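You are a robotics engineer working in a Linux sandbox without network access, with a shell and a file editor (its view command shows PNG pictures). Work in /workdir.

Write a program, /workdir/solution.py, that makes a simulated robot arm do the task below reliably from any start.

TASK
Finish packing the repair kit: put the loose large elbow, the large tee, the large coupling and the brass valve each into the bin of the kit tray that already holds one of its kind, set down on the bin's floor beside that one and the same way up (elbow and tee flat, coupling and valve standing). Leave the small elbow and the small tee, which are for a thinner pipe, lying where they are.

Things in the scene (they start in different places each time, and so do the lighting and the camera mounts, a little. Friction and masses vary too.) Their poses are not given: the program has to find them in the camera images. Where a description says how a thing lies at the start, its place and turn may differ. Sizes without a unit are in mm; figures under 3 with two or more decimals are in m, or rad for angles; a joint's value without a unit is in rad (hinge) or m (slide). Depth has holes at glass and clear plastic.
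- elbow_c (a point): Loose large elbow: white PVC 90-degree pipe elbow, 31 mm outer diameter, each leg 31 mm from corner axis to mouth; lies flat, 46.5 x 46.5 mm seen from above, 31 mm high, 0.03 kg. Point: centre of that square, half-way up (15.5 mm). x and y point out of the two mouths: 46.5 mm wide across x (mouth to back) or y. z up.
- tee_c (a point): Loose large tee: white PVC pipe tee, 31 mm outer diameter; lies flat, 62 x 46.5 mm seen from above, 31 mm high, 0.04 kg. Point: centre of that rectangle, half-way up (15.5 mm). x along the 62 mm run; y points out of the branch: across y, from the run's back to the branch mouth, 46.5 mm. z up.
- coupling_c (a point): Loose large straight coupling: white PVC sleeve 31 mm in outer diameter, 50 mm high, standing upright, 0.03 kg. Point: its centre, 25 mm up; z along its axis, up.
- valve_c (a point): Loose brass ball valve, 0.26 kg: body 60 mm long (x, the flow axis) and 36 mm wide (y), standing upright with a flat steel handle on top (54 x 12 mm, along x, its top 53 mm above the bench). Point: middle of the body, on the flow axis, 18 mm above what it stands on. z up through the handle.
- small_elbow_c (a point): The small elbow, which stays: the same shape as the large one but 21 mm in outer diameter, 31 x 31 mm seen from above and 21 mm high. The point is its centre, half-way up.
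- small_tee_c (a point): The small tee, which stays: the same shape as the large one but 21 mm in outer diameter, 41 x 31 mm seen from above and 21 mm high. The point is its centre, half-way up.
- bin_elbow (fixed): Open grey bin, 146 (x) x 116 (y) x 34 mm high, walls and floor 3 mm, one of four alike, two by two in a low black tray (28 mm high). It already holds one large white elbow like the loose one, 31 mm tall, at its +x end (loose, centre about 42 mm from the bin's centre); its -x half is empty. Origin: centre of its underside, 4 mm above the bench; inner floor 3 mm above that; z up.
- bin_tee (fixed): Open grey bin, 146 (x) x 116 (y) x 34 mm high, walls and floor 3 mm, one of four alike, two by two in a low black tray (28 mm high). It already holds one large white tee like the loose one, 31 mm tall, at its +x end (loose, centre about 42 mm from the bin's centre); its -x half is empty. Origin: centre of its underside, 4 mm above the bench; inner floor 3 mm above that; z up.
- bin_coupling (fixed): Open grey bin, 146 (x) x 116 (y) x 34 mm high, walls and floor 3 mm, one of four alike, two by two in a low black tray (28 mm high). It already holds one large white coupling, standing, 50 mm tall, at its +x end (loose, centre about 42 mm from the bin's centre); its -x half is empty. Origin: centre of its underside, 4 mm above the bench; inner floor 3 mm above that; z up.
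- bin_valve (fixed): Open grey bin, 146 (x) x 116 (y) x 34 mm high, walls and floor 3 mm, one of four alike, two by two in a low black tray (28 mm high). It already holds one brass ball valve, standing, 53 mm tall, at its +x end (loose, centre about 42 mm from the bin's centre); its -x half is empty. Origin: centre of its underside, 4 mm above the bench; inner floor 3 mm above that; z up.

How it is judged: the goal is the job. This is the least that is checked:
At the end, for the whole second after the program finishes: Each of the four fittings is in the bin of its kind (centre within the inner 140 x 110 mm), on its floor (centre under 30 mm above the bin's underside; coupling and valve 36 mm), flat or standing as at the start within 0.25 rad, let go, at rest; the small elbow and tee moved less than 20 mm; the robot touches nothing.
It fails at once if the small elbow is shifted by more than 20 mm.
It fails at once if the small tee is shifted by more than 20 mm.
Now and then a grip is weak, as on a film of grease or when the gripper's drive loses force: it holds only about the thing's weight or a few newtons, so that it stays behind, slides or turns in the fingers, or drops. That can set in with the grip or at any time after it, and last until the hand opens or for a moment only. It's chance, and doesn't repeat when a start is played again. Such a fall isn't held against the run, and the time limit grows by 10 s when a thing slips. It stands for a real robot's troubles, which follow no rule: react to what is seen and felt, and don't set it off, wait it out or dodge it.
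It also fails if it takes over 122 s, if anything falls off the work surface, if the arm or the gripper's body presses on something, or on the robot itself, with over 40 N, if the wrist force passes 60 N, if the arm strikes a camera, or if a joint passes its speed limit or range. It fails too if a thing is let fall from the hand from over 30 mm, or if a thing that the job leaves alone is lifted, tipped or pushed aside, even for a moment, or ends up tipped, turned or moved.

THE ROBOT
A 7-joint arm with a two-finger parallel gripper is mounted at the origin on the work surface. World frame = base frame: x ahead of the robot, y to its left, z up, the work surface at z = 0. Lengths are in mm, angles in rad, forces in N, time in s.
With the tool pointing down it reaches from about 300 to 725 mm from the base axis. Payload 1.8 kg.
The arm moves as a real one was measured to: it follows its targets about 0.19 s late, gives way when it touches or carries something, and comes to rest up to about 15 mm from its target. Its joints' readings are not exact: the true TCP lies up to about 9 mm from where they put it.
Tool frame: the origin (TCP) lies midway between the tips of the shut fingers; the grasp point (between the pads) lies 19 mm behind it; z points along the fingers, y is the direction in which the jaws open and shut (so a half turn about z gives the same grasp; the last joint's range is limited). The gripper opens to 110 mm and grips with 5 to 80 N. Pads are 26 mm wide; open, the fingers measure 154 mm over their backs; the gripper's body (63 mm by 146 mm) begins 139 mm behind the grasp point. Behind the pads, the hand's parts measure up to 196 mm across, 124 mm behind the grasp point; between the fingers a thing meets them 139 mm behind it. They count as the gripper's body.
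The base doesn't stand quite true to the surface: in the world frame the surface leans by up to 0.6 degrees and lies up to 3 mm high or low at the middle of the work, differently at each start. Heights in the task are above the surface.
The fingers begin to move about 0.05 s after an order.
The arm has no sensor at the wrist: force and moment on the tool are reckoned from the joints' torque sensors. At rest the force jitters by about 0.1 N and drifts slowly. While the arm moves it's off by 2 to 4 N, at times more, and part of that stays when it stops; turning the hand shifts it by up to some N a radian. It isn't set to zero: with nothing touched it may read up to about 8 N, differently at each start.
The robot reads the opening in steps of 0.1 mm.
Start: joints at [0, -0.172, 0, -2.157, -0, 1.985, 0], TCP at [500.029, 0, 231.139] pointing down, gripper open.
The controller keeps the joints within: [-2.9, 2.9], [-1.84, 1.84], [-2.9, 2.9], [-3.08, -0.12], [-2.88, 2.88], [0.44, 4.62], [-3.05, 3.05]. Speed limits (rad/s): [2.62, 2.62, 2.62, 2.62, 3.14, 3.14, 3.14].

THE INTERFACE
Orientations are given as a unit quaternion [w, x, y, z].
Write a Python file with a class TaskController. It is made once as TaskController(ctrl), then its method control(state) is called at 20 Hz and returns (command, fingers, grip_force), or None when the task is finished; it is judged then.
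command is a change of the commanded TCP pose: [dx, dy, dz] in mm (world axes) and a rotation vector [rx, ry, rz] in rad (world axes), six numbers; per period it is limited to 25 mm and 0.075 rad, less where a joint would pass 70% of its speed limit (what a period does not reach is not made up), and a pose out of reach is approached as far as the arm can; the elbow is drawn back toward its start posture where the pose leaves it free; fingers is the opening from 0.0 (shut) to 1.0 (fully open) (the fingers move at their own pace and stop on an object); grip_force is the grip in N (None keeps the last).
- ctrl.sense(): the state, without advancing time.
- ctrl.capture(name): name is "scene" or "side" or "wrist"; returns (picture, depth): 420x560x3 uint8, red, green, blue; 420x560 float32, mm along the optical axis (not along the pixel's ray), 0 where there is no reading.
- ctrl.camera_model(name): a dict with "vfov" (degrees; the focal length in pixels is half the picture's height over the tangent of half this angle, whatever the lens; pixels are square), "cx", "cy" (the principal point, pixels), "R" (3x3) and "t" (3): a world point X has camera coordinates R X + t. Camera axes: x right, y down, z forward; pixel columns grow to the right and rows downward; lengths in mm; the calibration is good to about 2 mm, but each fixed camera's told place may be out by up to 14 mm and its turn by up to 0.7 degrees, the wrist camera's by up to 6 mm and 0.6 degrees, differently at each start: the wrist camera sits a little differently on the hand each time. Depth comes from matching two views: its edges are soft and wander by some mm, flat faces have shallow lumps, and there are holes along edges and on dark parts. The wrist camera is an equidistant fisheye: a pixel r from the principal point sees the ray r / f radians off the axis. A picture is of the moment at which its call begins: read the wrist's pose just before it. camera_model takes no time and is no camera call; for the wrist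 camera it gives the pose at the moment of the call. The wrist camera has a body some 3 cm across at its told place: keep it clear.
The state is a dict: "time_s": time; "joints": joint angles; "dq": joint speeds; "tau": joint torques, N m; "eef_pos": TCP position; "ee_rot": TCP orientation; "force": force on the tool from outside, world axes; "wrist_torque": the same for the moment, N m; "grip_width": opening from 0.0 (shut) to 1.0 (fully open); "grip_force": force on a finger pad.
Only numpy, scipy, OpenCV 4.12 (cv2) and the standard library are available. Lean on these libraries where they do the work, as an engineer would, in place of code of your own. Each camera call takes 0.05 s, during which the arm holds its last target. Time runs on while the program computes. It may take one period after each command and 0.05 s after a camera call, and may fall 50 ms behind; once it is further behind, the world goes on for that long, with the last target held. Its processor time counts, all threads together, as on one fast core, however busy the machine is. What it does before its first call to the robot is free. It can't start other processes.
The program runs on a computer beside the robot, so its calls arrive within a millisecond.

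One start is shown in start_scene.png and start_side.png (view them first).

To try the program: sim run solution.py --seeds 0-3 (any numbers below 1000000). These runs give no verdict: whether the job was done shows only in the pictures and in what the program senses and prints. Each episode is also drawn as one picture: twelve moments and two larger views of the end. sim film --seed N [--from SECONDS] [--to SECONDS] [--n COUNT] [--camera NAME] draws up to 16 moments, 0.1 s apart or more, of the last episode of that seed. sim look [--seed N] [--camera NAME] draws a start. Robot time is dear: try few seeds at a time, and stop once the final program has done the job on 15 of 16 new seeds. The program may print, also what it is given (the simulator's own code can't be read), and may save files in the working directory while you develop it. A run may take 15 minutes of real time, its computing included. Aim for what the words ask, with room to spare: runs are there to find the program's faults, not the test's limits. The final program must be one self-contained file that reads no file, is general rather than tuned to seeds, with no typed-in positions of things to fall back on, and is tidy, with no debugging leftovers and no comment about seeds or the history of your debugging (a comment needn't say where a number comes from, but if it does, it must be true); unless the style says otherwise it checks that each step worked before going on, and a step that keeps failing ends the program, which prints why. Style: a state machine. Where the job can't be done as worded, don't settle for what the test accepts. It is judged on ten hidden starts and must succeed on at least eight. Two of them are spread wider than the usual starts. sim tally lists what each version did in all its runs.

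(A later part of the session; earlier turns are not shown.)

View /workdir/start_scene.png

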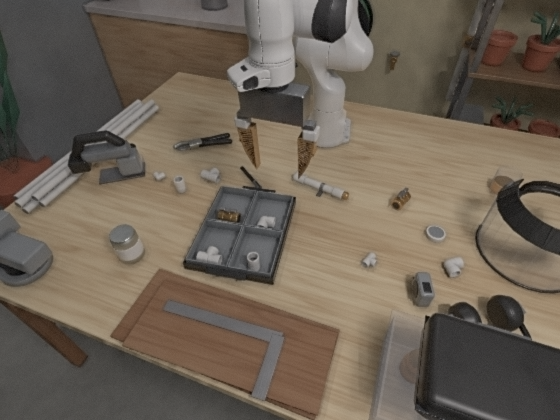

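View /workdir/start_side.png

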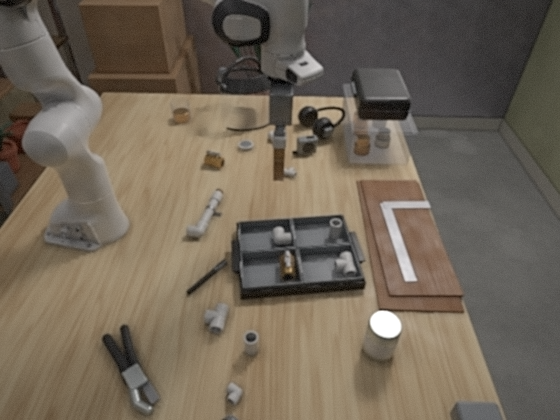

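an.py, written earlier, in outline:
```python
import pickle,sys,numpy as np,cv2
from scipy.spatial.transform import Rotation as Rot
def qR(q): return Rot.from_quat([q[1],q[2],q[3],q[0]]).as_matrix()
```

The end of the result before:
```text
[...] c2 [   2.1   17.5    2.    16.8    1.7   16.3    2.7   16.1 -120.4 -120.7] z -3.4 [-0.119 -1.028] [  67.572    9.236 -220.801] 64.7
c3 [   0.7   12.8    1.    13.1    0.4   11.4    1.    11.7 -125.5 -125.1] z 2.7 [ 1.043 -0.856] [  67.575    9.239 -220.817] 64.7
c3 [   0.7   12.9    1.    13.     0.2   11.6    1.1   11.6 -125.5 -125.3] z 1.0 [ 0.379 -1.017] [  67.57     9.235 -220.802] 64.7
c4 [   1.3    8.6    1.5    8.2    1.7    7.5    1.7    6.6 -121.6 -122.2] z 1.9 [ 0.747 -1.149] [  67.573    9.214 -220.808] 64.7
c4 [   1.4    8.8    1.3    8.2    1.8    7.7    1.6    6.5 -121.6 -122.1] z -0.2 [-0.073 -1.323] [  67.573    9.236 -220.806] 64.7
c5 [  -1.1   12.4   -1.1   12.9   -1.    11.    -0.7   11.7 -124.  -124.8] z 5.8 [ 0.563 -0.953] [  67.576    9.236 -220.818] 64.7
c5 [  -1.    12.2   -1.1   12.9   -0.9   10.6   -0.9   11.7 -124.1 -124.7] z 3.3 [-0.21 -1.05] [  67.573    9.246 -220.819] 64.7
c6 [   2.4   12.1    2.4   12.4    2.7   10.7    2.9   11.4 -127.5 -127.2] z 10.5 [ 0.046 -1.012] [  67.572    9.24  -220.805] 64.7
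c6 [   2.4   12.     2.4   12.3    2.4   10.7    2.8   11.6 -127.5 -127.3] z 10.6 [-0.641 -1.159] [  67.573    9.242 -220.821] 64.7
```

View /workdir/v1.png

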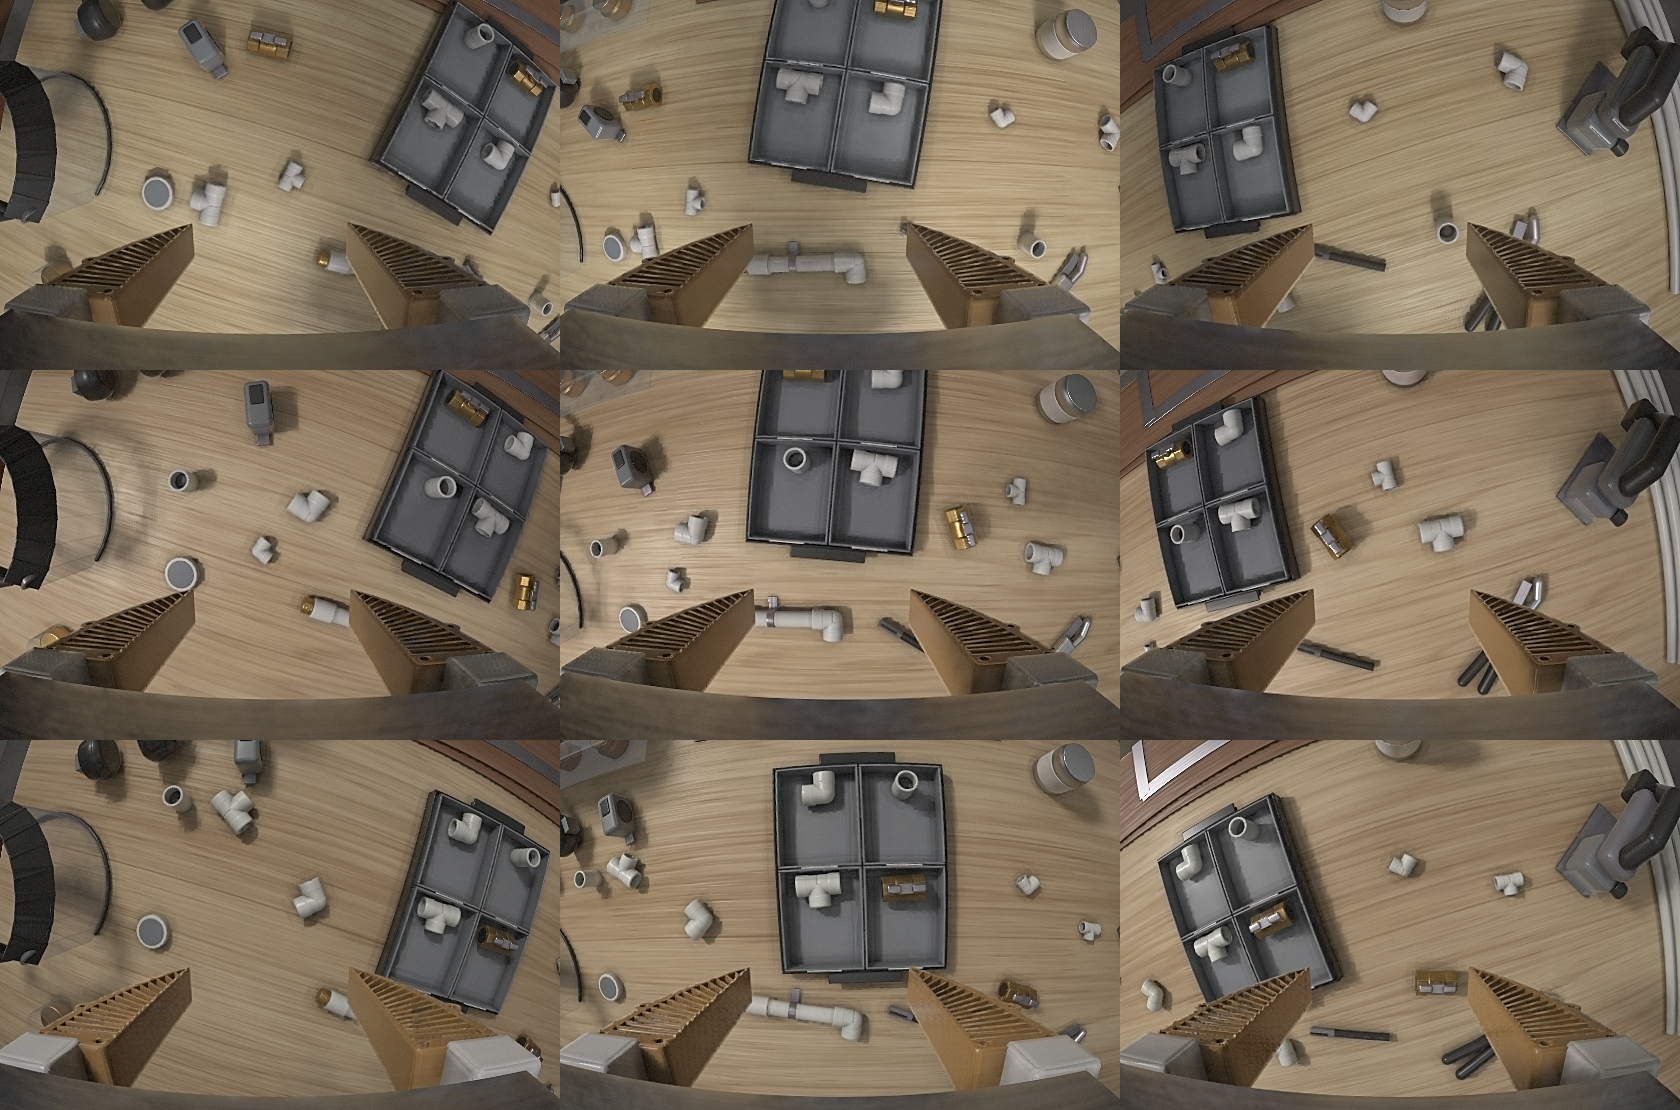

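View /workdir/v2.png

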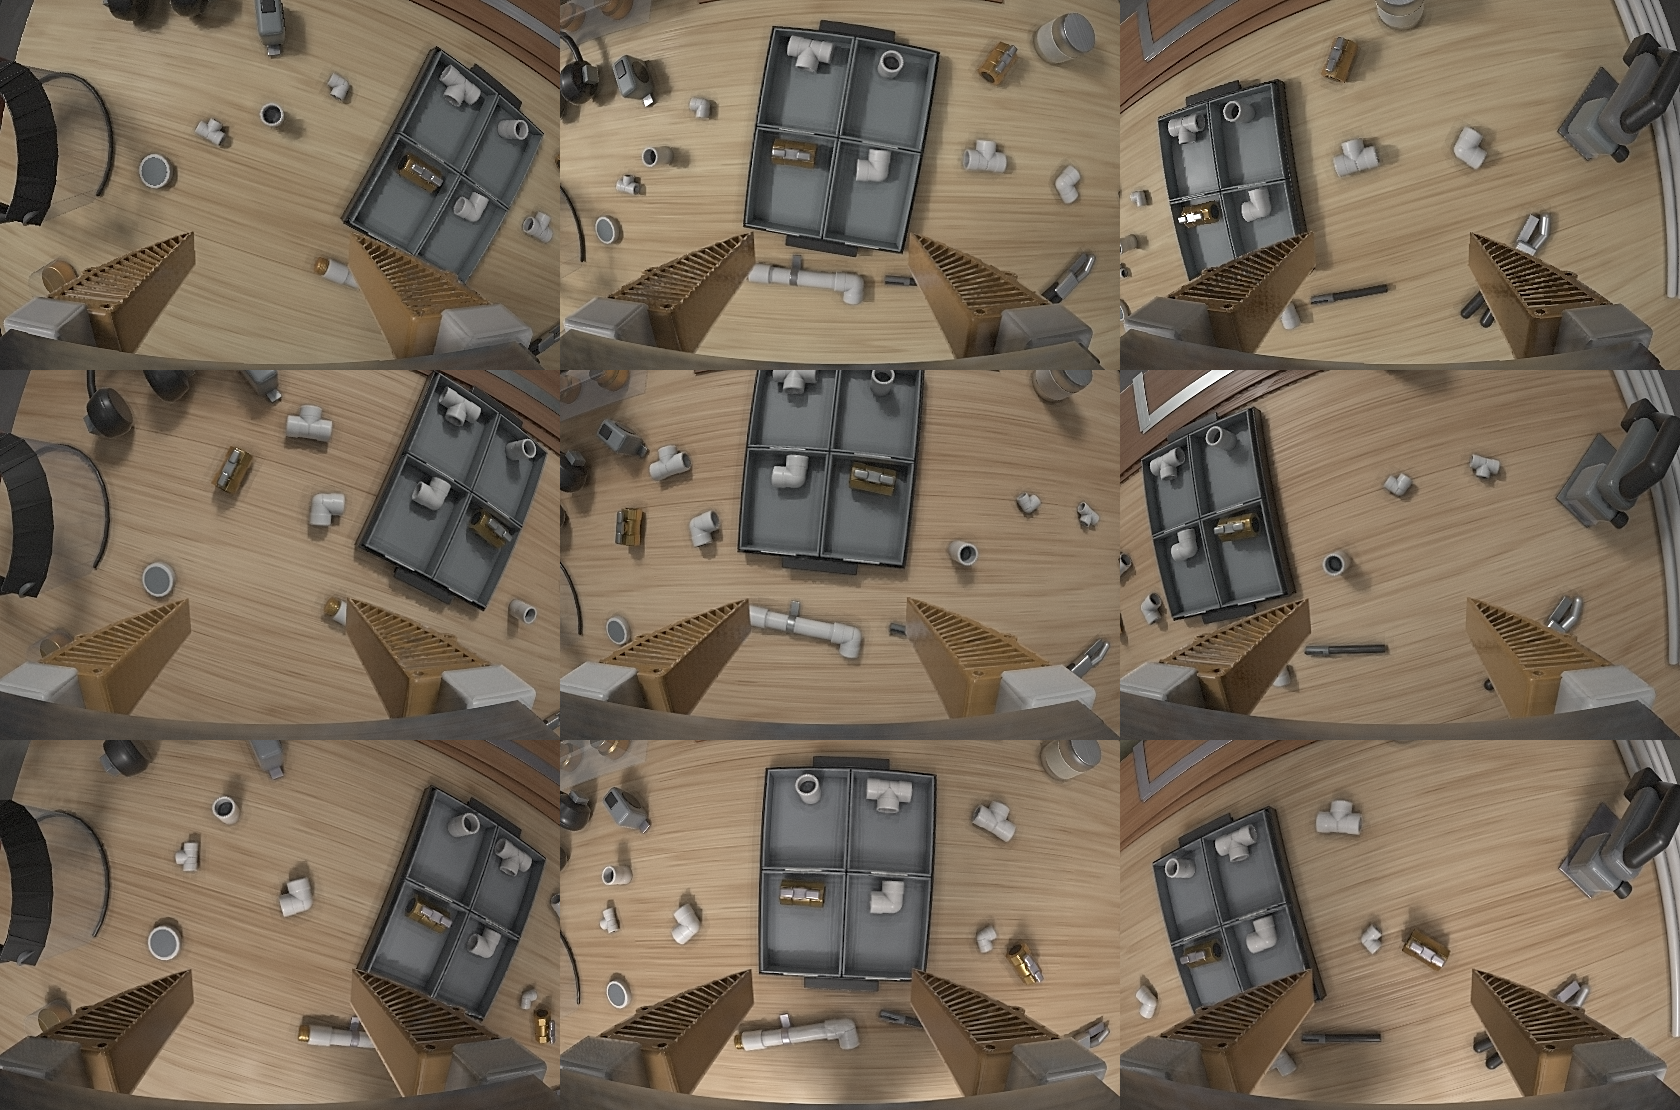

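```bash
cd /workdir; cat > an3.py <<'E'
from an import *
def top(s,c,half,res,level=True):
    P=cloud(s); p=s['st']['eef_pos'];R=qR(s['st']['ee_rot']); ok=(s['d']>0)&(((P-p)@R)[...,2]>20)
    Q=P[ok&(abs(P[...,2])<30)&(P[...,0]>200)&(P[...,0]<750)&(abs(P[...,1])<600)]
    A=np.c_[Q[:,:2]-p[:2],np.ones(len(Q))]; k=np.ones(len(Q),bool)
    for t in [10,6,4,3,2,2,2,2]:
        cc=np.linalg.lstsq(A[k],Q[k,2],rcond=None)[0]; r=Q[:,2]-A@cc; k=abs(r)<t
    X=P[ok]; col=s['im'][ok]
    if level:
        X=Rot.from_rotvec([-cc[1],cc[0],0]).apply(X-p)+p; h=X[:,2]-cc[2]
    else: h=X[:,2]-(X[:,:2]-p[:2])@cc[:2]-cc[2]
    return X,h,col
if __name__=='__main__':
  S=pickle.load(open('data/c0.pkl','rb'))['shots']
  for lv in (0,1):
    for i in (3,4,5,6,9,7,8):
        X,h,col=top(S[i],0,0,0,lv); o=[]
        for c in ((510,-80),(700,-280),(495,-380),(545,240),(650,-270),(540,-50)):
            k=(np.hypot(*(X[:,:2]-c).T)<45)&(h>(42 if abs(c[1])<100 else 14))
            o.append(X[k,:2].mean(0).round(1) if k.sum()>20 else None)
        print(lv,i,*o)
  X,h,col=top(S[9],0,0,0)
  o=np.argsort(h); im=np.zeros((900,900,3),np.uint8); hm=im.copy()
  cm=cv2.applyColorMap(np.clip((h+5)*255/70,0,255).astype(np.uint8)[:,None],cv2.COLORMAP_TURBO)[:,0]
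  for j in o:
    u,v=int(450-X[j,1]*2),int(450-(X[j,0]-550)*2)
    if 0<u<899 and 0<v<899: im[v-1:v+2,u-1:u+2]=col[j][::-1]; hm[v-1:v+2,u-1:u+2]=cm[j]
  cv2.imwrite('v.png',np.hstack([im,hm]))
  cv2.imwrite('v1.png',np.hstack([cv2.resize(S[i]['im'][a:a+100,b:b+120,::-1],None,fx=4,fy=4,interpolation=cv2.INTER_CUBIC) for i,a,b in ((5,0,280),(9,0,240),(9,20,130),(9,150,150))]))
E
python3 an3.py
```

View /workdir/v.png

View /workdir/v1.png

```text
0 3 [527.2 -62.8] [ 714.4 -318.3] [ 472.3 -412.7] [510.  259.4] [ 642.4 -312.4] [527.2 -62.8]
0 4 [520.  -62.5] [ 707.8 -320.5] [ 467.7 -413.3] None None [520.  -62.5]
0 5 [521.5 -58.3] None [ 469.2 -410.3] None [ 639.  -311.7] [521.6 -57.7]
0 6 [514.7 -74.9] [ 711.  -319.7] [ 482.9 -394.2] None None [514.7 -74.9]
0 9 [523.2 -57.4] [ 717.9 -314.3] None [510.8 263.4] [ 643.5 -310.5] [526.3 -55.8]
0 7 [529.4 -58.2] None None [513.3 263.8] None [530.2 -56.3]
0 8 [528.3 -52.6] None None [512.3 265.6] None [530.7 -48.1]
1 3 [527.2 -58.2] [ 714.6 -315.3] [ 470.4 -408.6] [510.6 263.9] [ 642.6 -309.7] [527.2 -58.2]
1 4 [522.3 -57.8] [ 707.  -318.2] [ 468.4 -410.1] None [ 640.3 -311.6] [522.5 -57.5]
1 5 [522.2 -56.8] None [ 469.3 -408.8] None [ 640.2 -310.7] [522.5 -55.9]
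1 6 [515.5 -72.7] [ 710.6 -318.5] [ 479.5 -397.7] None None [515.5 -72.7]
1 9 [521.9 -57.3] [ 717.9 -313.1] None [510.7 264.7] [ 643.6 -309.5] [526.3 -54.3]
1 7 [527.3 -56.3] None None [512.9 266.2] None [528.3 -53.6]
1 8 [527.6 -52.1] None None [511.8 266.3] None [530.  -47.2]
```

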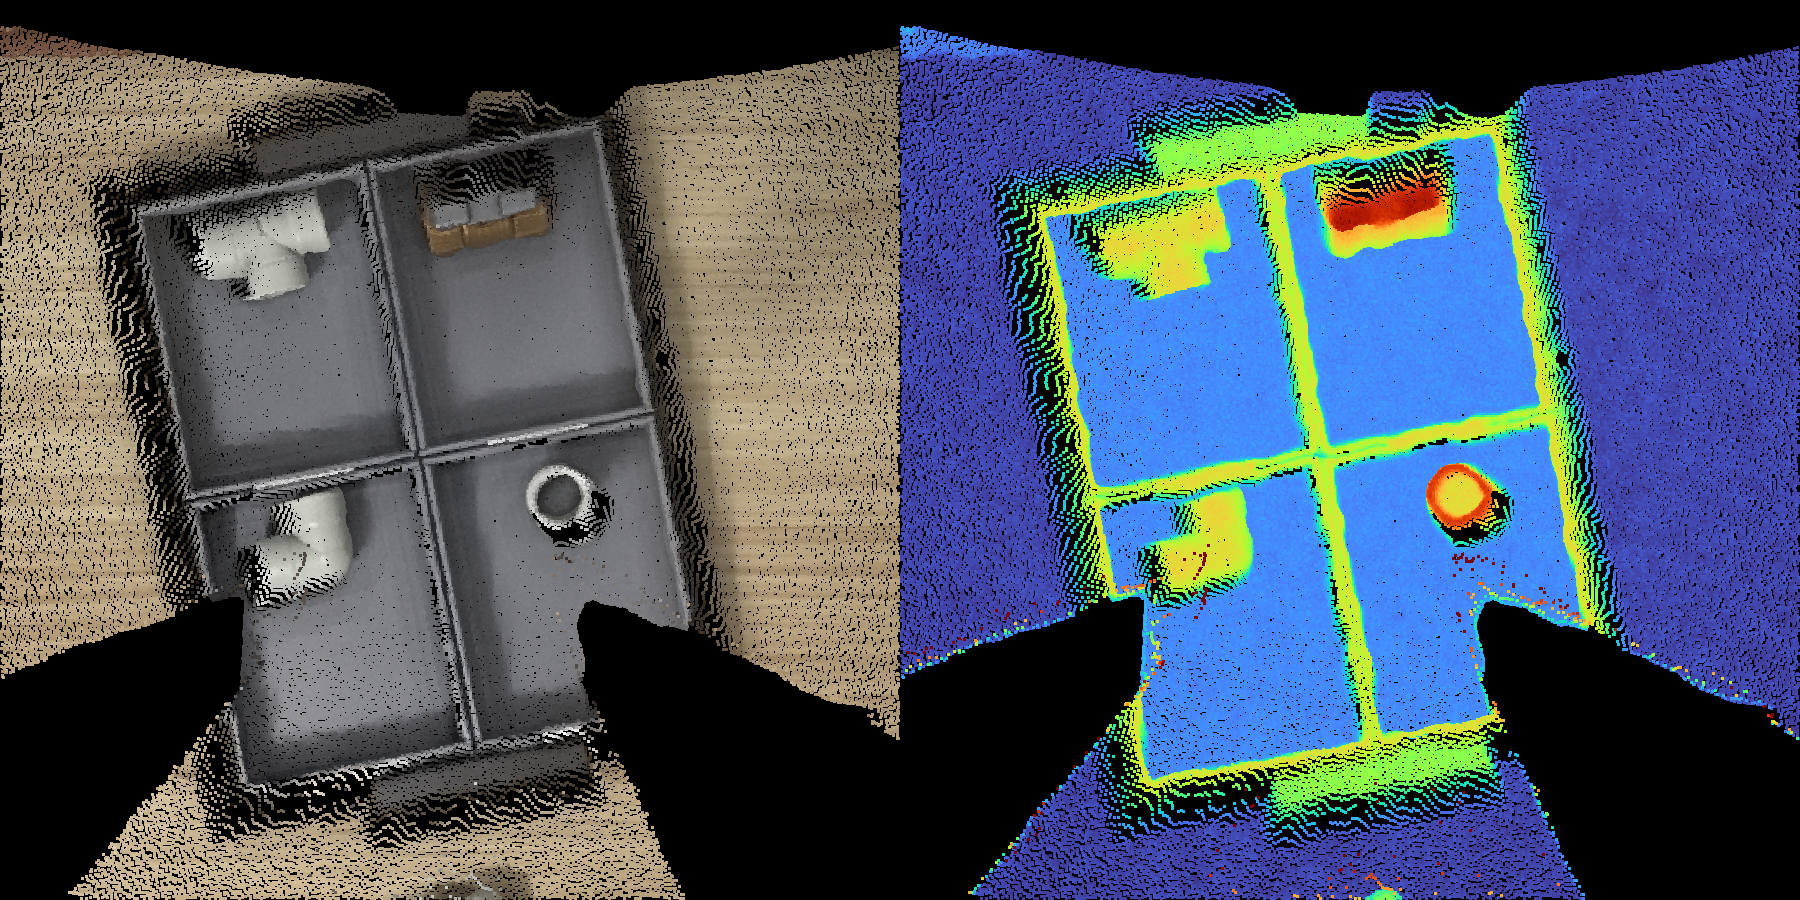

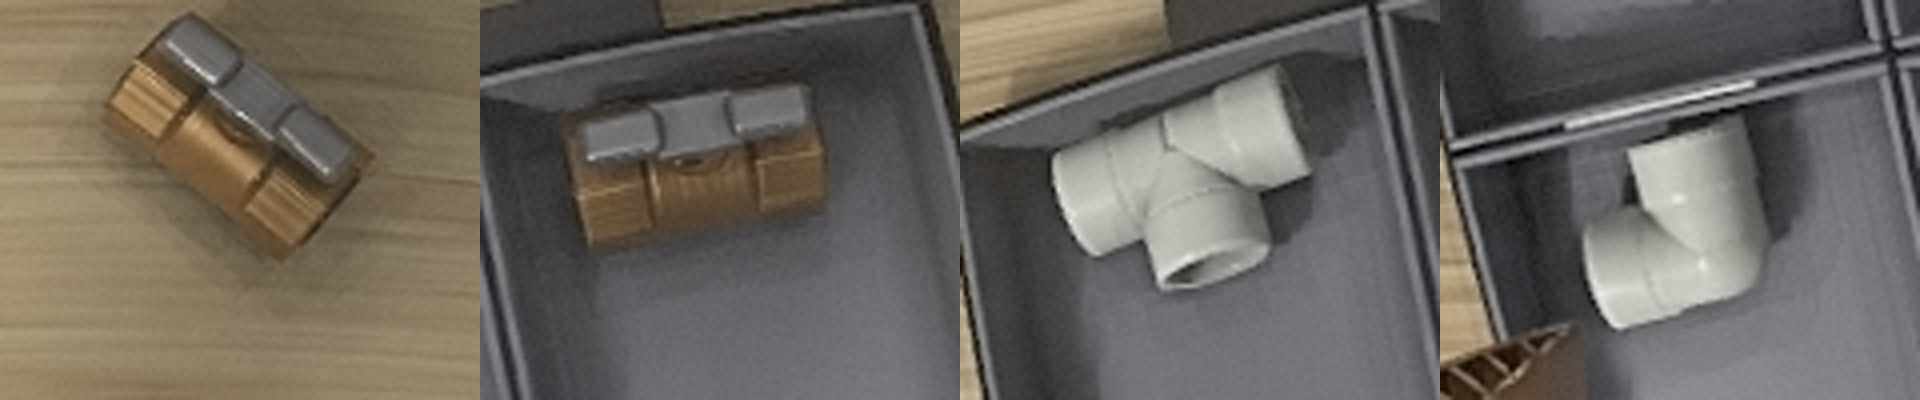

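```bash
cd /workdir; cat > p1.py <<'E'
"""Finish packing the repair kit: put each loose large fitting into the bin that holds its twin.

All seeing is done with the wrist camera. Its mount is calibrated on the fingers, every view is
levelled on the bench, and the tray and the fittings are found by fitting their shapes to the depth.
TaskController is a state machine:

    SURVEY -> SELECT -> APPROACH -> GRASP -> CARRY -> SET_DOWN -> INSPECT -> SELECT ... -> FINISH

with SEARCH entered whenever a fitting is not where it should be. Units are mm, rad, N and s.
"""
from collections import Counter, deque, namedtuple

import cv2
import numpy as np
from scipy.optimize import least_squares
from scipy.spatial import cKDTree
from scipy.spatial.transform import Rotation

cv2.setNumThreads(1)

KINDS = ("coupling", "elbow", "tee", "valve")

# Tray; heights are above the bench.
BIN_PITCH = np.array([148.0, 118.0])
BIN_INNER = np.array([70.0, 55.0])      # half sizes
BIN_FLOOR, BIN_RIM = 7.0, 38.0

# Hand.
MAX_OPENING = 110.0
PAD_HALF_WIDTH = 13.0
FINGER_FRONT_X, FINGER_ROOT_Z = 11.8, -123.4    # faces the wrist camera sees, in the tool frame
FINGER_TAPER = ((0.0, 38.0, 80.0, 143.0), (6.0, 22.0, 34.0, 43.0))   # behind the tip -> thickness


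def rot_z(angle):
    return Rotation.from_rotvec([0.0, 0.0, angle]).as_matrix()


def wrap(angle, period=2 * np.pi):
    return (angle + period / 2) % period - period / 2


def tool_rotation(state):
    return Rotation.from_quat(state["ee_rot"], scalar_first=True).as_matrix()


def thin_out(points, count):
    return points[np.linspace(0, len(points) - 1, min(count, len(points))).astype(int)]


# ---------------------------------------------------------------------------------------- shapes

def cylinder(q, axis, centre, radius, half_length):
    """Signed distance of points q to a solid cylinder along a coordinate axis."""
    d = q - centre
    across = np.linalg.norm(np.delete(d, axis, -1), axis=-1) - radius
    along = np.abs(d[..., axis]) - half_length
    return np.hypot(np.maximum(across, 0), np.maximum(along, 0)) + np.minimum(np.maximum(across, along), 0)


def box(q, centre, half):
    d = np.abs(q - centre) - half
    return np.linalg.norm(np.maximum(d, 0), axis=-1) + np.minimum(d.max(-1), 0)


def elbow_distance(q, r):
    return np.minimum.reduce([cylinder(q, 0, (r / 2, -r / 2, 0), r, r),
                              cylinder(q, 1, (-r / 2, r / 2, 0), r, r),
                              np.linalg.norm(q - (-r / 2, -r / 2, 0), axis=-1) - r])


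def tee_distance(q, r):
    return np.minimum(cylinder(q, 0, (0, -r / 2, 0), r, 2 * r), cylinder(q, 1, (0, r / 2, 0), r, r))


def coupling_distance(q):
    return cylinder(q, 2, (0, 0, 0), 15.5, 25.0)


def valve_distance(q):
    return np.minimum.reduce([cylinder(q, 0, (0, 0, 0), 18.0, 30.0),
                              cylinder(q, 2, (0, 0, 22), 7.0, 10.0),
                              box(q, (0, 0, 31), (27, 6, 4))])


class Shape:
    """A fitting's solid as a signed distance grid, in the frame the task gives it."""
    STEP, CELLS = 1.5, 69

    def __init__(self, distance, rest_height, grips=(), bore=0.0):
        self.rest_height = rest_height      # of the origin, the right way up
        self.grips = grips                  # (jaw axis, width between the jaws)
        self.half = self.STEP * (self.CELLS - 1) / 2
        axis = np.linspace(-self.half, self.half, self.CELLS)
        q = np.stack(np.meshgrid(axis, axis, axis, indexing="ij"), -1)
        sdf = distance(q)
        table = np.stack([sdf, *np.gradient(sdf, self.STEP)], -1)
        in_bore = (np.hypot(q[..., 0], q[..., 1]) < bore) & (sdf < 0)
        table[in_bore] = 0.0                # depth inside an open bore may read anything
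        self.table = table.reshape(-1, 4).astype(np.float32)
        shuffle = np.random.default_rng(0).permutation
        self.skin = shuffle(q[np.abs(sdf) < 0.5])[:500]
        self.core = shuffle(q[(np.abs(sdf + 3.0) < 0.7) & ~in_bore])[:250]

    def distance(self, q):
        """Signed distance and its gradient at points given in the shape's frame."""
        cell = np.clip(np.rint((q + self.half) / self.STEP), 0, self.CELLS - 1)
        i = cell.astype(np.int32)
        row = self.table[(i[..., 0] * self.CELLS + i[..., 1]) * self.CELLS + i[..., 2]]
        rest = q - (cell * self.STEP - self.half)
        return row[..., 0] + np.einsum("...i,...i", row[..., 1:], rest), row[..., 1:]

    def align(self, points, rotations, centres, free, rounds=12):
        """Robust Gauss-Newton fit to the points from many start poses at once.

        `free` tells which of the three shifts and three turns may change. Returns the poses and
        the share of the points that each explains.
        """
        free = np.asarray(free, float)
        damping = np.diag([1.0, 1.0, 1.0, 150.0, 150.0, 150.0]) * 0.004 * len(points)
        for scale in np.geomspace(9.0, 2.5, rounds):
            arms = points - centres[:, None]
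            residual, gradient = self.distance(arms @ rotations)
            normal = gradient @ rotations.transpose(0, 2, 1)
            jacobian = np.concatenate([normal, np.cross(arms, normal)], -1) * free
            weighted = (jacobian / (1 + (residual[..., None] / scale) ** 2) ** 2).transpose(0, 2, 1)
            step = np.linalg.solve(weighted @ jacobian + damping, weighted @ residual[..., None])[..., 0]
            centres = centres + step[:, :3]
            rotations = Rotation.from_rotvec(step[:, 3:]).as_matrix() @ rotations
        residual = self.distance((points - centres[:, None]) @ rotations)[0]
        return rotations, centres, np.exp(-0.5 * (residual / 3.0) ** 2).mean(1)


SHAPES = {
    "elbow": Shape(lambda q: elbow_distance(q, 15.3), 15.5, ((0, 46.5), (1, 46.5))),
    "tee": Shape(lambda q: tee_distance(q, 15.3), 15.5, ((1, 46.5), (0, 62.0))),
    "coupling": Shape(coupling_distance, 25.0, bore=11.5),
    "valve": Shape(valve_distance, 18.0, ((1, 36.0), (0, 60.0))),
    "small elbow": Shape(lambda q: elbow_distance(q, 10.4), 10.5),
    "small tee": Shape(lambda q: tee_distance(q, 10.4), 10.5),
}
UPRIGHT_STARTS = np.array([rot_z(a) for a in np.arange(8) * np.pi / 4])
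ANY_STARTS = Rotation.create_group("I").as_matrix()


class Part(namedtuple("Part", "kind rotation centre score")):
    """A fitting's pose; the third coordinate of its centre is the height above the bench."""

    @property
    def shape(self):
        return SHAPES[self.kind]

    @property
    def up(self):
        """The axis that must point up. Only the valve differs when turned over."""
        axis = self.rotation[:, 2]
        return axis if self.kind == "valve" or axis[2] >= 0 else -axis

    @property
    def lean(self):
        return np.arccos(np.clip(self.up[2], -1, 1))

    def skin(self):
        return self.shape.skin @ self.rotation.T + self.centre

    def distance(self, points):
        return self.shape.distance((points - self.centre) @ self.rotation)[0]


class Tray(namedtuple("Tray", "centre yaw")):
    """The four bins; a bin is named by the signs of its centre in the tray's frame."""

    def to_local(self, xy):
        return (xy - self.centre) @ rot_z(self.yaw)[:2, :2]

    def to_world(self, xy):
        return xy @ rot_z(self.yaw)[:2, :2].T + self.centre

    def covers(self, xy, margin=0.0):
        return (np.abs(self.to_local(xy)) < BIN_PITCH + margin).all(-1)

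    def bin_of(self, xy):
        return tuple(np.where(self.to_local(xy) > 0, 1, -1).tolist()) if self.covers(xy) else None

    def bin_centre(self, name):
        return np.array(name) * BIN_PITCH / 2

    def wall_gap(self, xy):
        """Distance from the nearest bin wall's inner face, negative in and beyond the walls."""
        return (BIN_INNER - np.abs(np.abs(self.to_local(xy)) - BIN_PITCH / 2)).min(-1)

    def rim_points(self):
        along = np.linspace(-1, 1, 41)
        edge = np.concatenate([np.column_stack(pair) for side in (-1.0, 1.0) for pair in
                               ((along, np.full(41, side)), (np.full(41, side), along))]) * BIN_INNER
        xy = np.concatenate([edge + self.bin_centre((i, j)) for i in (-1, 1) for j in (-1, 1)])
        return np.column_stack([self.to_world(xy), np.full(len(xy), BIN_RIM)])


# ---------------------------------------------------------------------------------------- seeing

class WristCamera:
    """Takes pictures and turns them into points in the tool frame."""

    def __init__(self, ctrl):
        self.ctrl = ctrl
        model = ctrl.camera_model("wrist")
        self.focal = 210.0 / np.tan(np.radians(model["vfov"]) / 2)
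        self.principal = np.array([model["cx"], model["cy"]])
        angles = (np.stack(np.meshgrid(np.arange(560), np.arange(420)), -1) - self.principal) / self.focal
        off_axis = np.maximum(np.linalg.norm(angles, axis=-1, keepdims=True), 1e-9)
        rays = np.concatenate([angles * np.sin(off_axis) / off_axis, np.cos(off_axis)], -1)
        state = ctrl.sense()
        tool = tool_rotation(state)
        self.rotation = tool.T @ np.asarray(model["R"]).T
        self.position = tool.T @ (-np.asarray(model["R"]).T @ model["t"] - state["eef_pos"])
        self.range_per_depth = (1 / rays[..., 2]).astype(np.float32)
        self.rays = (rays @ self.rotation.T).astype(np.float32)

    def grab(self):
        state = self.ctrl.sense()
        picture, depth = self.ctrl.capture("wrist")
        ranges = cv2.medianBlur(depth, 3) * self.range_per_depth
        return state, picture, ranges, self.rays * ranges[..., None] + self.position.astype(np.float32)

    def calibrate(self):
        """Correct the camera's told place so that the open fingers appear where they are."""
        state, _, ranges, points = self.grab()
        x, y, z = points[ranges > 0].T
        errors = []
        for side in (-1, 1):
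            outward = side * y - state["grip_width"] * MAX_OPENING / 2
            pad = (np.abs(z + 45) < 15) & (np.abs(outward) < 10) & (np.abs(x + 2) < 5)
            if pad.sum() < 20:
                return False
            inner = np.median(outward[pad])
            front = (np.abs(z + 45) < 15) & (np.abs(outward - inner - 8) < 4) & (np.abs(x - FINGER_FRONT_X) < 11)
            if front.sum() < 20:
                return False
            front_x = np.median(x[front])
            root = (np.abs(z - FINGER_ROOT_Z) < 12) & (np.abs(outward - inner - 6) < 3) & (np.abs(x - front_x + 7) < 4)
            if root.sum() < 20:
                return False
            errors.append([front_x - FINGER_FRONT_X, side * inner, np.median(z[root]) - FINGER_ROOT_Z])
        self.position = self.position - np.mean(errors, 0)
        return True

    def project(self, tool_points):
        """Row, column and range of points given in the tool frame."""
        q = (tool_points - self.position) @ self.rotation
        across = np.maximum(np.linalg.norm(q[..., :2], axis=-1), 1e-9)
        pixel = q[..., :2] * (self.focal * np.arctan2(across, q[..., 2]) / across)[..., None] + self.principal
        pixel = np.clip(np.rint(pixel), 0, (559, 419)).astype(int)
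        return pixel[..., 1], pixel[..., 0], np.linalg.norm(q, axis=-1)


class View:
    """One wrist picture as points (x, y, height above the bench), levelled about the TCP."""

    def __init__(self, camera, tray=None):
        self.camera = camera
        state, picture, self.ranges, self.tool_points = camera.grab()
        self.opening = state["grip_width"] * MAX_OPENING
        self.hsv = cv2.cvtColor(picture, cv2.COLOR_RGB2HSV)
        seen = self.ranges > 0
        x, y, z = cv2.split(self.tool_points)
        hand = seen & (z < 8) & (np.abs(y) < 105) & ((np.abs(x) < 22) | (self.ranges < 130))
        self.hidden = cv2.dilate(hand.astype(np.uint8), np.ones((13, 13), np.uint8)) > 0
        # Stereo depth smears across edges; those pixels slope steeply away from the camera.
        slope = cv2.magnitude(cv2.Sobel(self.ranges, cv2.CV_32F, 1, 0), cv2.Sobel(self.ranges, cv2.CV_32F, 0, 1))
        self.firm = seen & (slope * (camera.focal / 8) < 3.0 * self.ranges)
        self.valid = self.firm & ~self.hidden
        self._level(state)
        self.tray = tray and self.refit_tray(tray)

    def _level(self, state):
        tcp, tool = np.asarray(state["eef_pos"], float), tool_rotation(state)
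        sparse = np.s_[::6, ::6]
        wood = self.valid[sparse] & (self.hsv[sparse][..., 1] > 40)
        offsets = self.tool_points[sparse][wood] @ tool.T
        near = (np.abs(offsets[:, 2] + tcp[2]) < 30) & (np.linalg.norm(offsets[:, :2], axis=1) < 450)
        if near.sum() < 100:
            raise Failure("the bench is not to be seen")
        basis, z = np.column_stack([offsets[near, :2], np.ones(near.sum())]), offsets[near, 2]
        triples = np.random.default_rng(0).integers(len(z), size=(80, 3))
        planes = (np.linalg.pinv(basis[triples]) @ z[triples][..., None])[..., 0]
        plane = planes[(np.abs(planes @ basis.T - z) < 1.5).sum(1).argmax()]
        for _ in range(3):
            on_plane = np.abs(basis @ plane - z) < 2.0
            plane = np.linalg.lstsq(basis[on_plane], z[on_plane], rcond=None)[0]
        self.bench_z = tcp[2] + plane[2]
        self.bench_brightness = np.median(self.hsv[sparse][wood][near][on_plane, 2])
        self.tool = Rotation.from_rotvec([-plane[1], plane[0], 0.0]).as_matrix() @ tool
        self.tcp = np.array([tcp[0], tcp[1], -plane[2]])
        self.points = cv2.transform(self.tool_points, np.column_stack([self.tool, self.tcp]))

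    def _rim_like(self):
        height = self.points[..., 2]
        grey = (self.hsv[..., 1] < 70) & (self.hsv[..., 2] < self.bench_brightness)
        return self.points[self.valid & grey & (height > 27) & (height < 42)][:, :2].astype(float)

    def find_tray(self):
        """Match the grid of bin walls against everything of their height."""
        step, cells = 5.0, 180
        origin = self.tcp[:2] + (80.0, 0.0) - step * cells / 2
        index = ((self._rim_like() - origin) / step).astype(int)
        index = index[((index >= 0) & (index < cells)).all(1)]
        walls = np.zeros((cells, cells), np.float32)
        walls[index[:, 0], index[:, 1]] = 1
        walls = cv2.GaussianBlur(walls, (0, 0), 1.0)
        best_score, best = 0.0, None
        for yaw in np.radians(np.arange(-90, 90, 3)):
            template = np.zeros((81, 81), np.float32)
            rim = np.rint(Tray(np.zeros(2), yaw).rim_points()[:, :2] / step).astype(int) + 40
            template[rim[:, 0], rim[:, 1]] = 1
            _, score, _, (column, row) = cv2.minMaxLoc(cv2.matchTemplate(walls, template, cv2.TM_CCOEFF_NORMED))
            if score > best_score:
                best_score, best = score, Tray(origin + step * (np.array([row, column]) + 40.5), yaw)
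        self.tray = self.refit_tray(best) if best_score > 0.4 else None
        return self.tray

    def refit_tray(self, tray):
        """The tray as this view shows it; the given pose where too little of it is seen."""
        xy = self._rim_like()
        xy = thin_out(xy[tray.covers(xy, 10.0) & (tray.wall_gap(xy) < 8.0)], 700)
        if len(xy) < 200:
            return tray

        def residuals(change):
            local = np.abs(Tray(tray.centre + change[:2], tray.yaw + change[2] / 150).to_local(xy))
            to_wall = np.minimum(local, np.abs(local - (BIN_PITCH - 2.5))).min(1)
            return np.concatenate([to_wall, 0.3 * change])

        change = least_squares(residuals, np.zeros(3), loss="soft_l1", f_scale=2.0, max_nfev=15).x
        return Tray(tray.centre + change[:2], tray.yaw + change[2] / 150)

    def support_height(self, xy):
        return BIN_FLOOR if self.tray and self.tray.covers(xy) else 0.0

    def seen_through(self, shape, rotations, centres):
        """For each pose, the share of the solid through which the camera sees something farther."""
        core = shape.core @ rotations.transpose(0, 2, 1) + centres[:, None]
        rows, columns, ranges = self.camera.project((core - self.tcp) @ self.tool)
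        return (self.ranges[rows, columns] > ranges + 4.0).mean(1)

    def blobs(self, near, radius):
        """Raised patches of PVC or brass colour, as (is_brass, points, cut off by the view's edge)."""
        x, y, height = cv2.split(self.points)
        raised = (self.ranges > 0) & ~self.hidden & (height > 11) & (height < 95)
        raised &= (x - near[0]) ** 2 + (y - near[1]) ** 2 < (radius + 110) ** 2
        if self.tray:
            points = self.points[raised]
            on_tray = self.tray.covers(points[:, :2], 5.0)
            wall = (self.tray.wall_gap(points[:, :2]) < 3.0) & (points[:, 2] < BIN_RIM + 3)
            raised[raised] = ~(on_tray & (wall | (points[:, 2] < BIN_FLOOR + 9)))
        hue, saturation, value = cv2.split(self.hsv)
        small = np.ones((3, 3), np.uint8)
        brass = raised & (saturation > 125) & (hue > 8) & (hue < 28)
        brass = cv2.morphologyEx(brass.astype(np.uint8), cv2.MORPH_OPEN, small)
        reach = 2 * int(12 * self.camera.focal / (self.tcp[2] + 180)) + 1
        valve = raised & (cv2.dilate(brass, cv2.getStructuringElement(cv2.MORPH_ELLIPSE, (reach, reach))) > 0)
        pvc = raised & (saturation < 65) & (value > 0.55 * self.bench_brightness)
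        edge = cv2.dilate(self.hidden.astype(np.uint8), np.ones((5, 5), np.uint8)) > 0
        edge[:2] = edge[-2:] = edge[:, :2] = edge[:, -2:] = True
        for is_brass, mask in ((True, valve), (False, pvc)):
            mask = cv2.morphologyEx(mask.astype(np.uint8), cv2.MORPH_OPEN, small)
            count, labels, stats, _ = cv2.connectedComponentsWithStats(mask)
            for label in range(1, count):
                left, top, width, rows, area = stats[label]
                window = np.s_[top:top + rows, left:left + width]
                inside = labels[window] == label
                points = self.points[window][inside & self.firm[window]].astype(float)
                if len(points) < 40 or np.linalg.norm(points[:, :2].mean(0) - near) > radius:
                    continue
                if not 20 < np.ptp(points[:, :2], axis=0).max() < 135:
                    continue
                if is_brass and brass[window][inside].mean() < 0.2:
                    continue
                if not is_brass and (np.percentile(value[window][inside], 75) < 0.72 * self.bench_brightness
                                     or valve[window][inside].mean() > 0.6):
                    continue
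                yield is_brass, points, edge[window][inside].any()

    def fit(self, kind, points, any_pose=False):
        """The pose in which a fitting of this kind explains the points best."""
        shape, points = SHAPES[kind], thin_out(points, 160)
        middle = points.mean(0)
        support = self.support_height(middle[:2])
        if any_pose:
            starts, free, height = ANY_STARTS, (1, 1, 1, 1, 1, 1), max(middle[2] - 13, support + 15)
        else:
            starts, free, height = UPRIGHT_STARTS, (1, 1, 0, 0, 0, 1), support + shape.rest_height
        centres = np.tile([middle[0], middle[1], height], (len(starts), 1))
        rotations, centres, explained = shape.align(points, starts, centres, free, 18 if any_pose else 12)
        lowest = (rotations[:, 2] @ shape.skin.T).min(1) + centres[:, 2]
        scores = explained - 1.5 * self.seen_through(shape, rotations, centres)
        scores -= 0.03 * np.maximum(support - 2 - lowest, 0)
        best = scores.argmax()
        return Part(kind, rotations[best], centres[best], scores[best])

    def upright_parts(self, near, radius):
        """All fittings, the small ones too, that are in full view and the right way up."""
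        parts = []
        for is_brass, points, cut_off in self.blobs(near, radius):
            if not cut_off:
                kinds = ["valve"] if is_brass else [kind for kind in SHAPES if kind != "valve"]
                parts.append(max((self.fit(kind, points) for kind in kinds), key=lambda part: part.score))
        return [part for part in parts if part.score > GOOD_FIT]


class Failure(Exception):
    """The job cannot go on."""

GOOD_FIT=-1
E
cat > t1.py <<'E'
import pickle,time,sys
from p1 import *
np.set_printoptions(precision=1,suppress=True,linewidth=160)
class Fake:
    def sense(s): return s.s['st']
    def camera_model(s,n): return s.s['m']
    def capture(s,n): return s.s['im'],s.s['d']
for i in range(7):
    S=[s for s in pickle.load(open(f'data/c{i}.pkl','rb'))['shots'] if s['name']=='wrist']
    c=Fake(); c.s=S[0]; cam=WristCamera(c); p0=cam.position.copy(); print('====',i,cam.calibrate(),cam.position-p0)
    tray=None
    for j,s in enumerate(S[:8]):
        c.s=s; t=time.process_time(); v=View(cam,tray); t1=time.process_time()
        if tray is None: tray=v.find_tray()
        t2=time.process_time(); P=v.upright_parts(v.tcp[:2],450)
        print(j,v.tcp,'tray',v.tray.centre,round(v.tray.yaw,3),'t %.3f %.3f %.3f'%(t1-t,t2-t1,time.process_time()-t2))
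        print('    ',' | '.join('%s%s %.0f,%.0f %.0f° %.2f'%('*' if tray.covers(p.centre[:2]) else '',p.kind,*p.centre[:2],np.degrees(np.arctan2(p.rotation[1,0],p.rotation[0,0])),p.score) for p in sorted(P,key=lambda p:p.kind)))
E
OMP_NUM_THREADS=1 python3 t1.py
```

```text
==== 0 True [2.7 3.4 0.2]
0 [500.6   0.  228.7] tray [549.5   9.2] 0.182 t 0.008 0.035 0.094
     coupling 721,-329 7° 0.48 | *coupling 676,-31 -48° 0.68 | *elbow 506,69 9° 0.96 | elbow 494,268 48° 0.90 | small tee 461,-423 -178° 0.93 | *tee 655,86 105° 0.93
1 [457.3   0.  257.5] tray [549.4   8.6] 0.18 t 0.012 0.000 0.102
     coupling 719,-331 85° 0.46 | *coupling 542,-72 -119° 0.01 | *elbow 507,68 11° 0.94 | elbow 493,268 57° 0.86 | small elbow 464,-418 52° 0.90 | small tee 366,436 177° 0.63 | *tee 654,84 104° 0.94
2 [ 449.4 -270.1  255.4] tray [545.8   6.6] 0.184 t 0.012 0.000 0.099
     *coupling 669,-34 -3° 0.70 | coupling 631,-348 135° 0.47 | *coupling 524,-60 -124° 0.79 | coupling 286,-328 48° 0.82 | *elbow 504,68 11° 0.91 | small tee 457,-423 -176° 0.96 | *tee 651,86 108° 0.89
3 [ 447.7 -271.7  133.4] tray [544.4   7.9] 0.187 t 0.011 0.000 0.036
     *coupling 524,-59 -47° 0.90 | small tee 459,-422 -176° 0.97
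4 [ 448.  -271.1  133.4] tray [541.8   8.7] 0.2 t 0.011 0.000 0.053
     coupling 710,-337 51° 0.39 | small elbow 702,-336 91° -0.22 | small tee 460,-423 180° 0.98 | valve 633,-344 51° 0.93
5 [452.2 272.5 255.3] tray [551.2  12.6] 0.181 t 0.010 0.000 0.099
     *coupling 545,-77 -48° 0.07 | *coupling 532,-56 41° 0.83 | elbow 495,269 50° 0.95 | *elbow 511,68 18° 0.91 | small elbow 360,246 114° 0.96 | *tee 658,87 103° 0.90 | tee 373,339 43° 0.96
6 [447.5 270.9 133.8] tray [551.2  15.9] 0.184 t 0.011 0.000 0.065
     elbow 495,271 51° 0.98 | *elbow 509,72 12° 0.90 | small elbow 359,248 119° 0.97 | *tee 656,90 107° 0.94
7 [497.4   3.6 136.3] tray [549.6  10.9] 0.183 t 0.011 0.000 0.051
     *coupling 535,-58 -46° 0.33 | elbow 491,270 55° 0.93 | *tee 653,87 106° 0.96
==== 1 True [-1.5 -0.9 -4.4]
0 [500.6  -0.  223.2] tray [602.1  -3.8] -0.164 t 0.006 0.034 0.084
     *coupling 724,40 -171° 0.60 | coupling 680,-334 5° 0.49 | *elbow 562,-61 -2° 0.90 | small elbow 548,-247 -43° 0.89 | *tee 581,66 79° 0.93 | valve 589,336 97° 0.87
1 [ 405.7 -260.1  269.4] tray [596.9  -8.2] -0.167 t 0.012 0.000 0.079
     elbow 539,-478 59° 0.80 | *elbow 557,-62 -10° 0.92 | small elbow 543,-245 -61° 0.92 | small elbow 418,-555 83° 0.00 | *tee 577,60 74° 0.89
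2 [394.9 258.3 271.1] tray [602.2   1.6] -0.166 t 0.011 0.000 0.111
     coupling 549,416 -50° 0.22 | *coupling 726,40 32° 0.75 | coupling 593,334 6° 0.52 | *elbow 566,-60 1° 0.84 | small tee 415,246 166° 0.95 | small tee 331,438 -172° 0.57 | *tee 582,68 78° 0.86 | valve 595,341 -87° 0.83
3 [428.1   3.8 271.4] tray [599.6  -4.3] -0.166 t 0.010 0.000 0.151
     coupling 681,-348 45° 0.00 | coupling 679,-335 105° 0.45 | coupling 550,408 41° 0.39 | coupling 342,-307 -83° 0.80 | *elbow 561,-63 -13° 0.89 | small elbow 547,-248 -40° 0.93 | small elbow 412,244 40° 0.89 | small tee 332,431 -134° 0.62 | small tee 293,-430 -118° 0.35 | *tee 583,65 79° 0.88 | valve 590,334 94° 0.87
==== 2 True [-4.2 -2.3 -2.9]
0 [500.6   0.  229.9] tray [594.2  10.7] -0.092 t 0.006 0.034 0.154
     *coupling 717,48 -71° 0.70 | coupling 692,-338 87° 0.37 | coupling 569,343 44° 0.09 | *coupling 556,54 -145° -0.03 | *elbow 705,-64 -4° 0.95 | elbow 474,245 -20° 0.92 | small elbow 536,-277 -150° 0.93 | small tee 452,425 -135° 0.07 | *tee 557,-41 79° 0.95 | tee 427,-333 80° 0.91
1 [ 405.8 -260.1  279.7] tray [592.2   6.5] -0.096 t 0.012 0.000 0.074
     *elbow 704,-66 -8° 0.93 | small tee 536,-275 -2° 0.94 | *tee 556,-42 80° 0.92 | tee 425,-334 82° 0.91 | valve 471,-178 19° 0.88
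2 [395.  258.3 276.3] tray [593.3  11.8] -0.096 t 0.010 0.000 0.101
     coupling 456,427 85° 0.78 | *coupling 567,67 -82° 0.77 | *elbow 706,-65 6° 0.87 | elbow 475,244 -22° 0.93 | small elbow 391,284 -95° 0.92 | *tee 558,-42 81° 0.90 | valve 474,-175 -163° 0.86 | valve 339,182 18° -0.51
3 [428.1   3.8 278.9] tray [592.5   8.8] -0.093 t 0.011 0.000 0.139
     coupling 685,-344 37° 0.30 | *coupling 568,67 -164° 0.69 | coupling 476,-174 40° 0.56 | coupling 460,426 -31° 0.77 | elbow 476,242 -15° 0.92 | small elbow 535,-278 -136° 0.93 | small elbow 391,286 -115° 0.72 | *tee 557,-44 75° 0.94 | tee 427,-333 83° 0.90 | valve 478,-175 22° 0.87
==== 3 True [ 0.3 -0.8  1.9]
0 [500.6   0.  230.9] tray [520.7 -26.2] 0.034 t 0.006 0.035 0.155
     coupling 713,-350 90° 0.00 | coupling 689,-333 -10° 0.29 | *coupling 641,-85 125° 0.70 | *coupling 490,-79 34° 0.43 | *elbow 636,35 5° 0.95 | small elbow 503,-299 -41° 0.89 | small elbow 434,-443 -47° 0.90 | small tee 784,218 155° 0.34 | small tee 626,374 149° 0.00 | tee 542,374 -125° 0.86 | *tee 485,35 94° 0.96
1 [ 405.8 -260.1  280. ] tray [517.1 -29.3] 0.025 t 0.011 0.000 0.136
     *coupling 635,-89 138° 0.85 | *coupling 486,-93 1° 0.51 | coupling 320,-289 134° 0.62 | elbow 673,-19 -46° 0.52 | *elbow 631,33 2° 0.93 | small elbow 500,-297 -39° 0.96 | small elbow 283,-86 -48° 0.22 | small tee 426,-444 91° 0.95 | *tee 483,34 94° 0.86 | valve 318,-292 73° 0.91
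2 [394.9 258.3 279.8] tray [520.9 -24.3] 0.031 t 0.010 0.000 0.121
     coupling 532,463 -165° 0.84 | *coupling 638,-87 -95° 0.79 | *coupling 488,-78 -48° 0.59 | *elbow 636,34 8° 0.91 | elbow 447,232 44° 0.92 | small tee 328,445 175° 0.63 | tee 543,374 -124° 0.94 | *tee 487,35 95° 0.95
3 [428.1   3.8 280.5] tray [519.3 -27.7] 0.033 t 0.010 0.000 0.152
     coupling 686,-334 -57° 0.29 | *coupling 639,-86 -95° 0.70 | coupling 623,370 -45° 0.01 | *coupling 489,-84 177° 0.48 | *elbow 634,33 7° 0.96 | elbow 445,231 37° 0.89 | small elbow 501,-300 -31° 0.81 | small elbow 434,-444 -51° 0.93 | tee 540,373 -125° 0.92 | *tee 485,35 93° 0.96
==== 4 True [ 4.7 -1.6 -1.5]
0 [500.6  -0.  228.4] tray [509.6   9.5] -0.169 t 0.006 0.034 0.173
     coupling 675,-327 46° 0.29 | coupling 622,343 40° 0.00 | *coupling 606,-65 83° 0.25 | coupling 492,302 178° 0.84 | *coupling 491,63 44° 0.69 | *elbow 469,-40 -4° 0.93 | elbow 448,-380 -135° 0.96 | small elbow 565,227 90° 0.93 | small elbow 448,385 102° 0.85 | *tee 633,51 78° 0.96 | tee 487,-214 -92° 0.89 | valve 633,-234 144° 0.92 | valve 297,137 -77° 0.11
1 [ 405.8 -260.1  277.7] tray [508.1   4.5] -0.171 t 0.011 0.000 0.083
     *coupling 487,60 -170° 0.67 | elbow 447,-383 -143° 0.94 | *elbow 468,-43 -2° 0.92 | *tee 632,50 80° 0.85 | tee 485,-216 -93° 0.96 | valve 632,-239 -34° 0.87
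2 [394.9 258.3 275.2] tray [508.7  12. ] -0.176 t 0.010 0.000 0.110
     coupling 497,303 -107° 0.64 | *coupling 615,-63 -83° 0.85 | *elbow 467,-39 -3° 0.80 | small elbow 563,228 70° 0.89 | small tee 448,383 -105° 0.93 | small tee 369,453 -136° 0.64 | *tee 632,51 75° 0.88 | valve 293,150 105° -0.15
3 [428.1   3.8 277.3] tray [508.8   7.9] -0.177 t 0.011 0.000 0.182
     coupling 677,-329 82° 0.29 | *coupling 613,-69 51° 0.73 | coupling 620,338 -45° 0.01 | coupling 494,302 177° 0.85 | *coupling 481,62 48° 0.64 | *elbow 468,-41 -10° 0.92 | elbow 447,-381 -133° 0.86 | small elbow 566,228 90° 0.83 | small elbow 446,381 116° 0.94 | small tee 370,449 -97° 0.65 | *tee 634,47 76° 0.88 | tee 487,-217 -93° 0.95 | valve 632,-235 145° 0.90
==== 5 True [0.4 0.8 1. ]
0 [500.6  -0.  226.8] tray [583.9  16.6] -0.106 t 0.005 0.033 0.135
     coupling 737,-333 -180° 0.31 | *coupling 693,-58 -88° 0.72 | *coupling 544,-51 94° 0.72 | *elbow 558,74 -7° 0.94 | elbow 480,216 -160° 0.88 | small elbow 526,-298 -45° 0.95 | small elbow 516,-428 -80° 0.91 | *tee 705,68 82° 0.95 | tee 593,278 -81° 0.93 | valve 491,361 -6° 0.81
1 [ 405.8 -260.1  276.8] tray [579.4  13.5] -0.106 t 0.011 0.000 0.088
     *coupling 545,-52 -58° 0.68 | coupling 441,-177 -13° 0.70 | *elbow 554,73 -3° 0.93 | small elbow 521,-296 -54° 0.96 | small tee 507,-427 62° 0.94 | *tee 702,70 88° 0.86
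2 [395.  258.3 273.7] tray [585.   19.4] -0.108 t 0.011 0.000 0.097
     coupling 489,366 50° 0.62 | coupling 446,-176 -131° 0.84 | *elbow 560,75 -3° 0.96 | elbow 484,215 -169° 0.91 | *tee 709,70 83° 0.84 | tee 597,278 -81° 0.96 | valve 499,362 -11° 0.92
3 [428.1   3.8 276. ] tray [582.1  15.5] -0.107 t 0.010 0.000 0.097
     coupling 445,-179 17° 0.64 | *elbow 558,74 -7° 0.95 | elbow 480,215 -158° 0.89 | small elbow 527,-298 -40° 0.87 | small elbow 514,-427 -81° 0.93 | tee 594,275 -75° 0.88 | valve 493,359 166° 0.87
==== 6 True [ 0.8 -2.8  4. ]
0 [500.6   0.  225.2] tray [516.5  -1.5] -0.049 t 0.006 0.033 0.124
     *coupling 631,51 -94° 0.67 | coupling 632,347 45° 0.37 | coupling 533,384 -9° 0.87 | *coupling 487,55 81° 0.54 | *elbow 479,-56 -8° 0.88 | small elbow 456,418 -127° 0.89 | *tee 627,-61 88° 0.95 | tee 607,-229 -112° 0.89
1 [ 405.7 -260.1  272.4] tray [513.3  -5.6] -0.05 t 0.011 0.000 0.119
     coupling 424,-553 -47° 0.03 | *coupling 640,55 131° 0.63 | *coupling 635,46 -85° 0.54 | *coupling 484,49 134° 0.68 | *elbow 478,-59 -3° 0.94 | small elbow 416,-218 -155° 0.85 | tee 601,-229 -115° 0.95 | *tee 623,-63 89° 0.93 | valve 377,-291 40° 0.91
2 [394.9 258.3 272.3] tray [517.8   1.6] -0.048 t 0.010 0.000 0.123
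     coupling 539,384 -94° 0.72 | *coupling 638,49 174° 0.78 | *coupling 490,66 43° 0.53 | elbow 446,254 25° 0.93 | *elbow 483,-58 3° 0.87 | small elbow 458,421 -121° 0.89 | small tee 324,421 176° 0.59 | *tee 630,-60 90° 0.83 | valve 262,161 -142° -0.41
3 [428.1   3.8 273.4] tray [515.8  -2.7] -0.051 t 0.010 0.000 0.179
     *coupling 632,47 77° 0.64 | coupling 634,345 49° 0.34 | *coupling 488,52 -173° 0.49 | coupling 386,-283 -136° 0.60 | *elbow 479,-58 -8° 0.91 | elbow 449,253 38° 0.85 | small elbow 538,385 -67° 0.33 | small elbow 457,416 -114° 0.88 | small elbow 419,-222 -161° 0.86 | small tee 325,416 -145° 0.59 | *tee 628,-64 87° 0.96 | tee 605,-229 -116° 0.94
```

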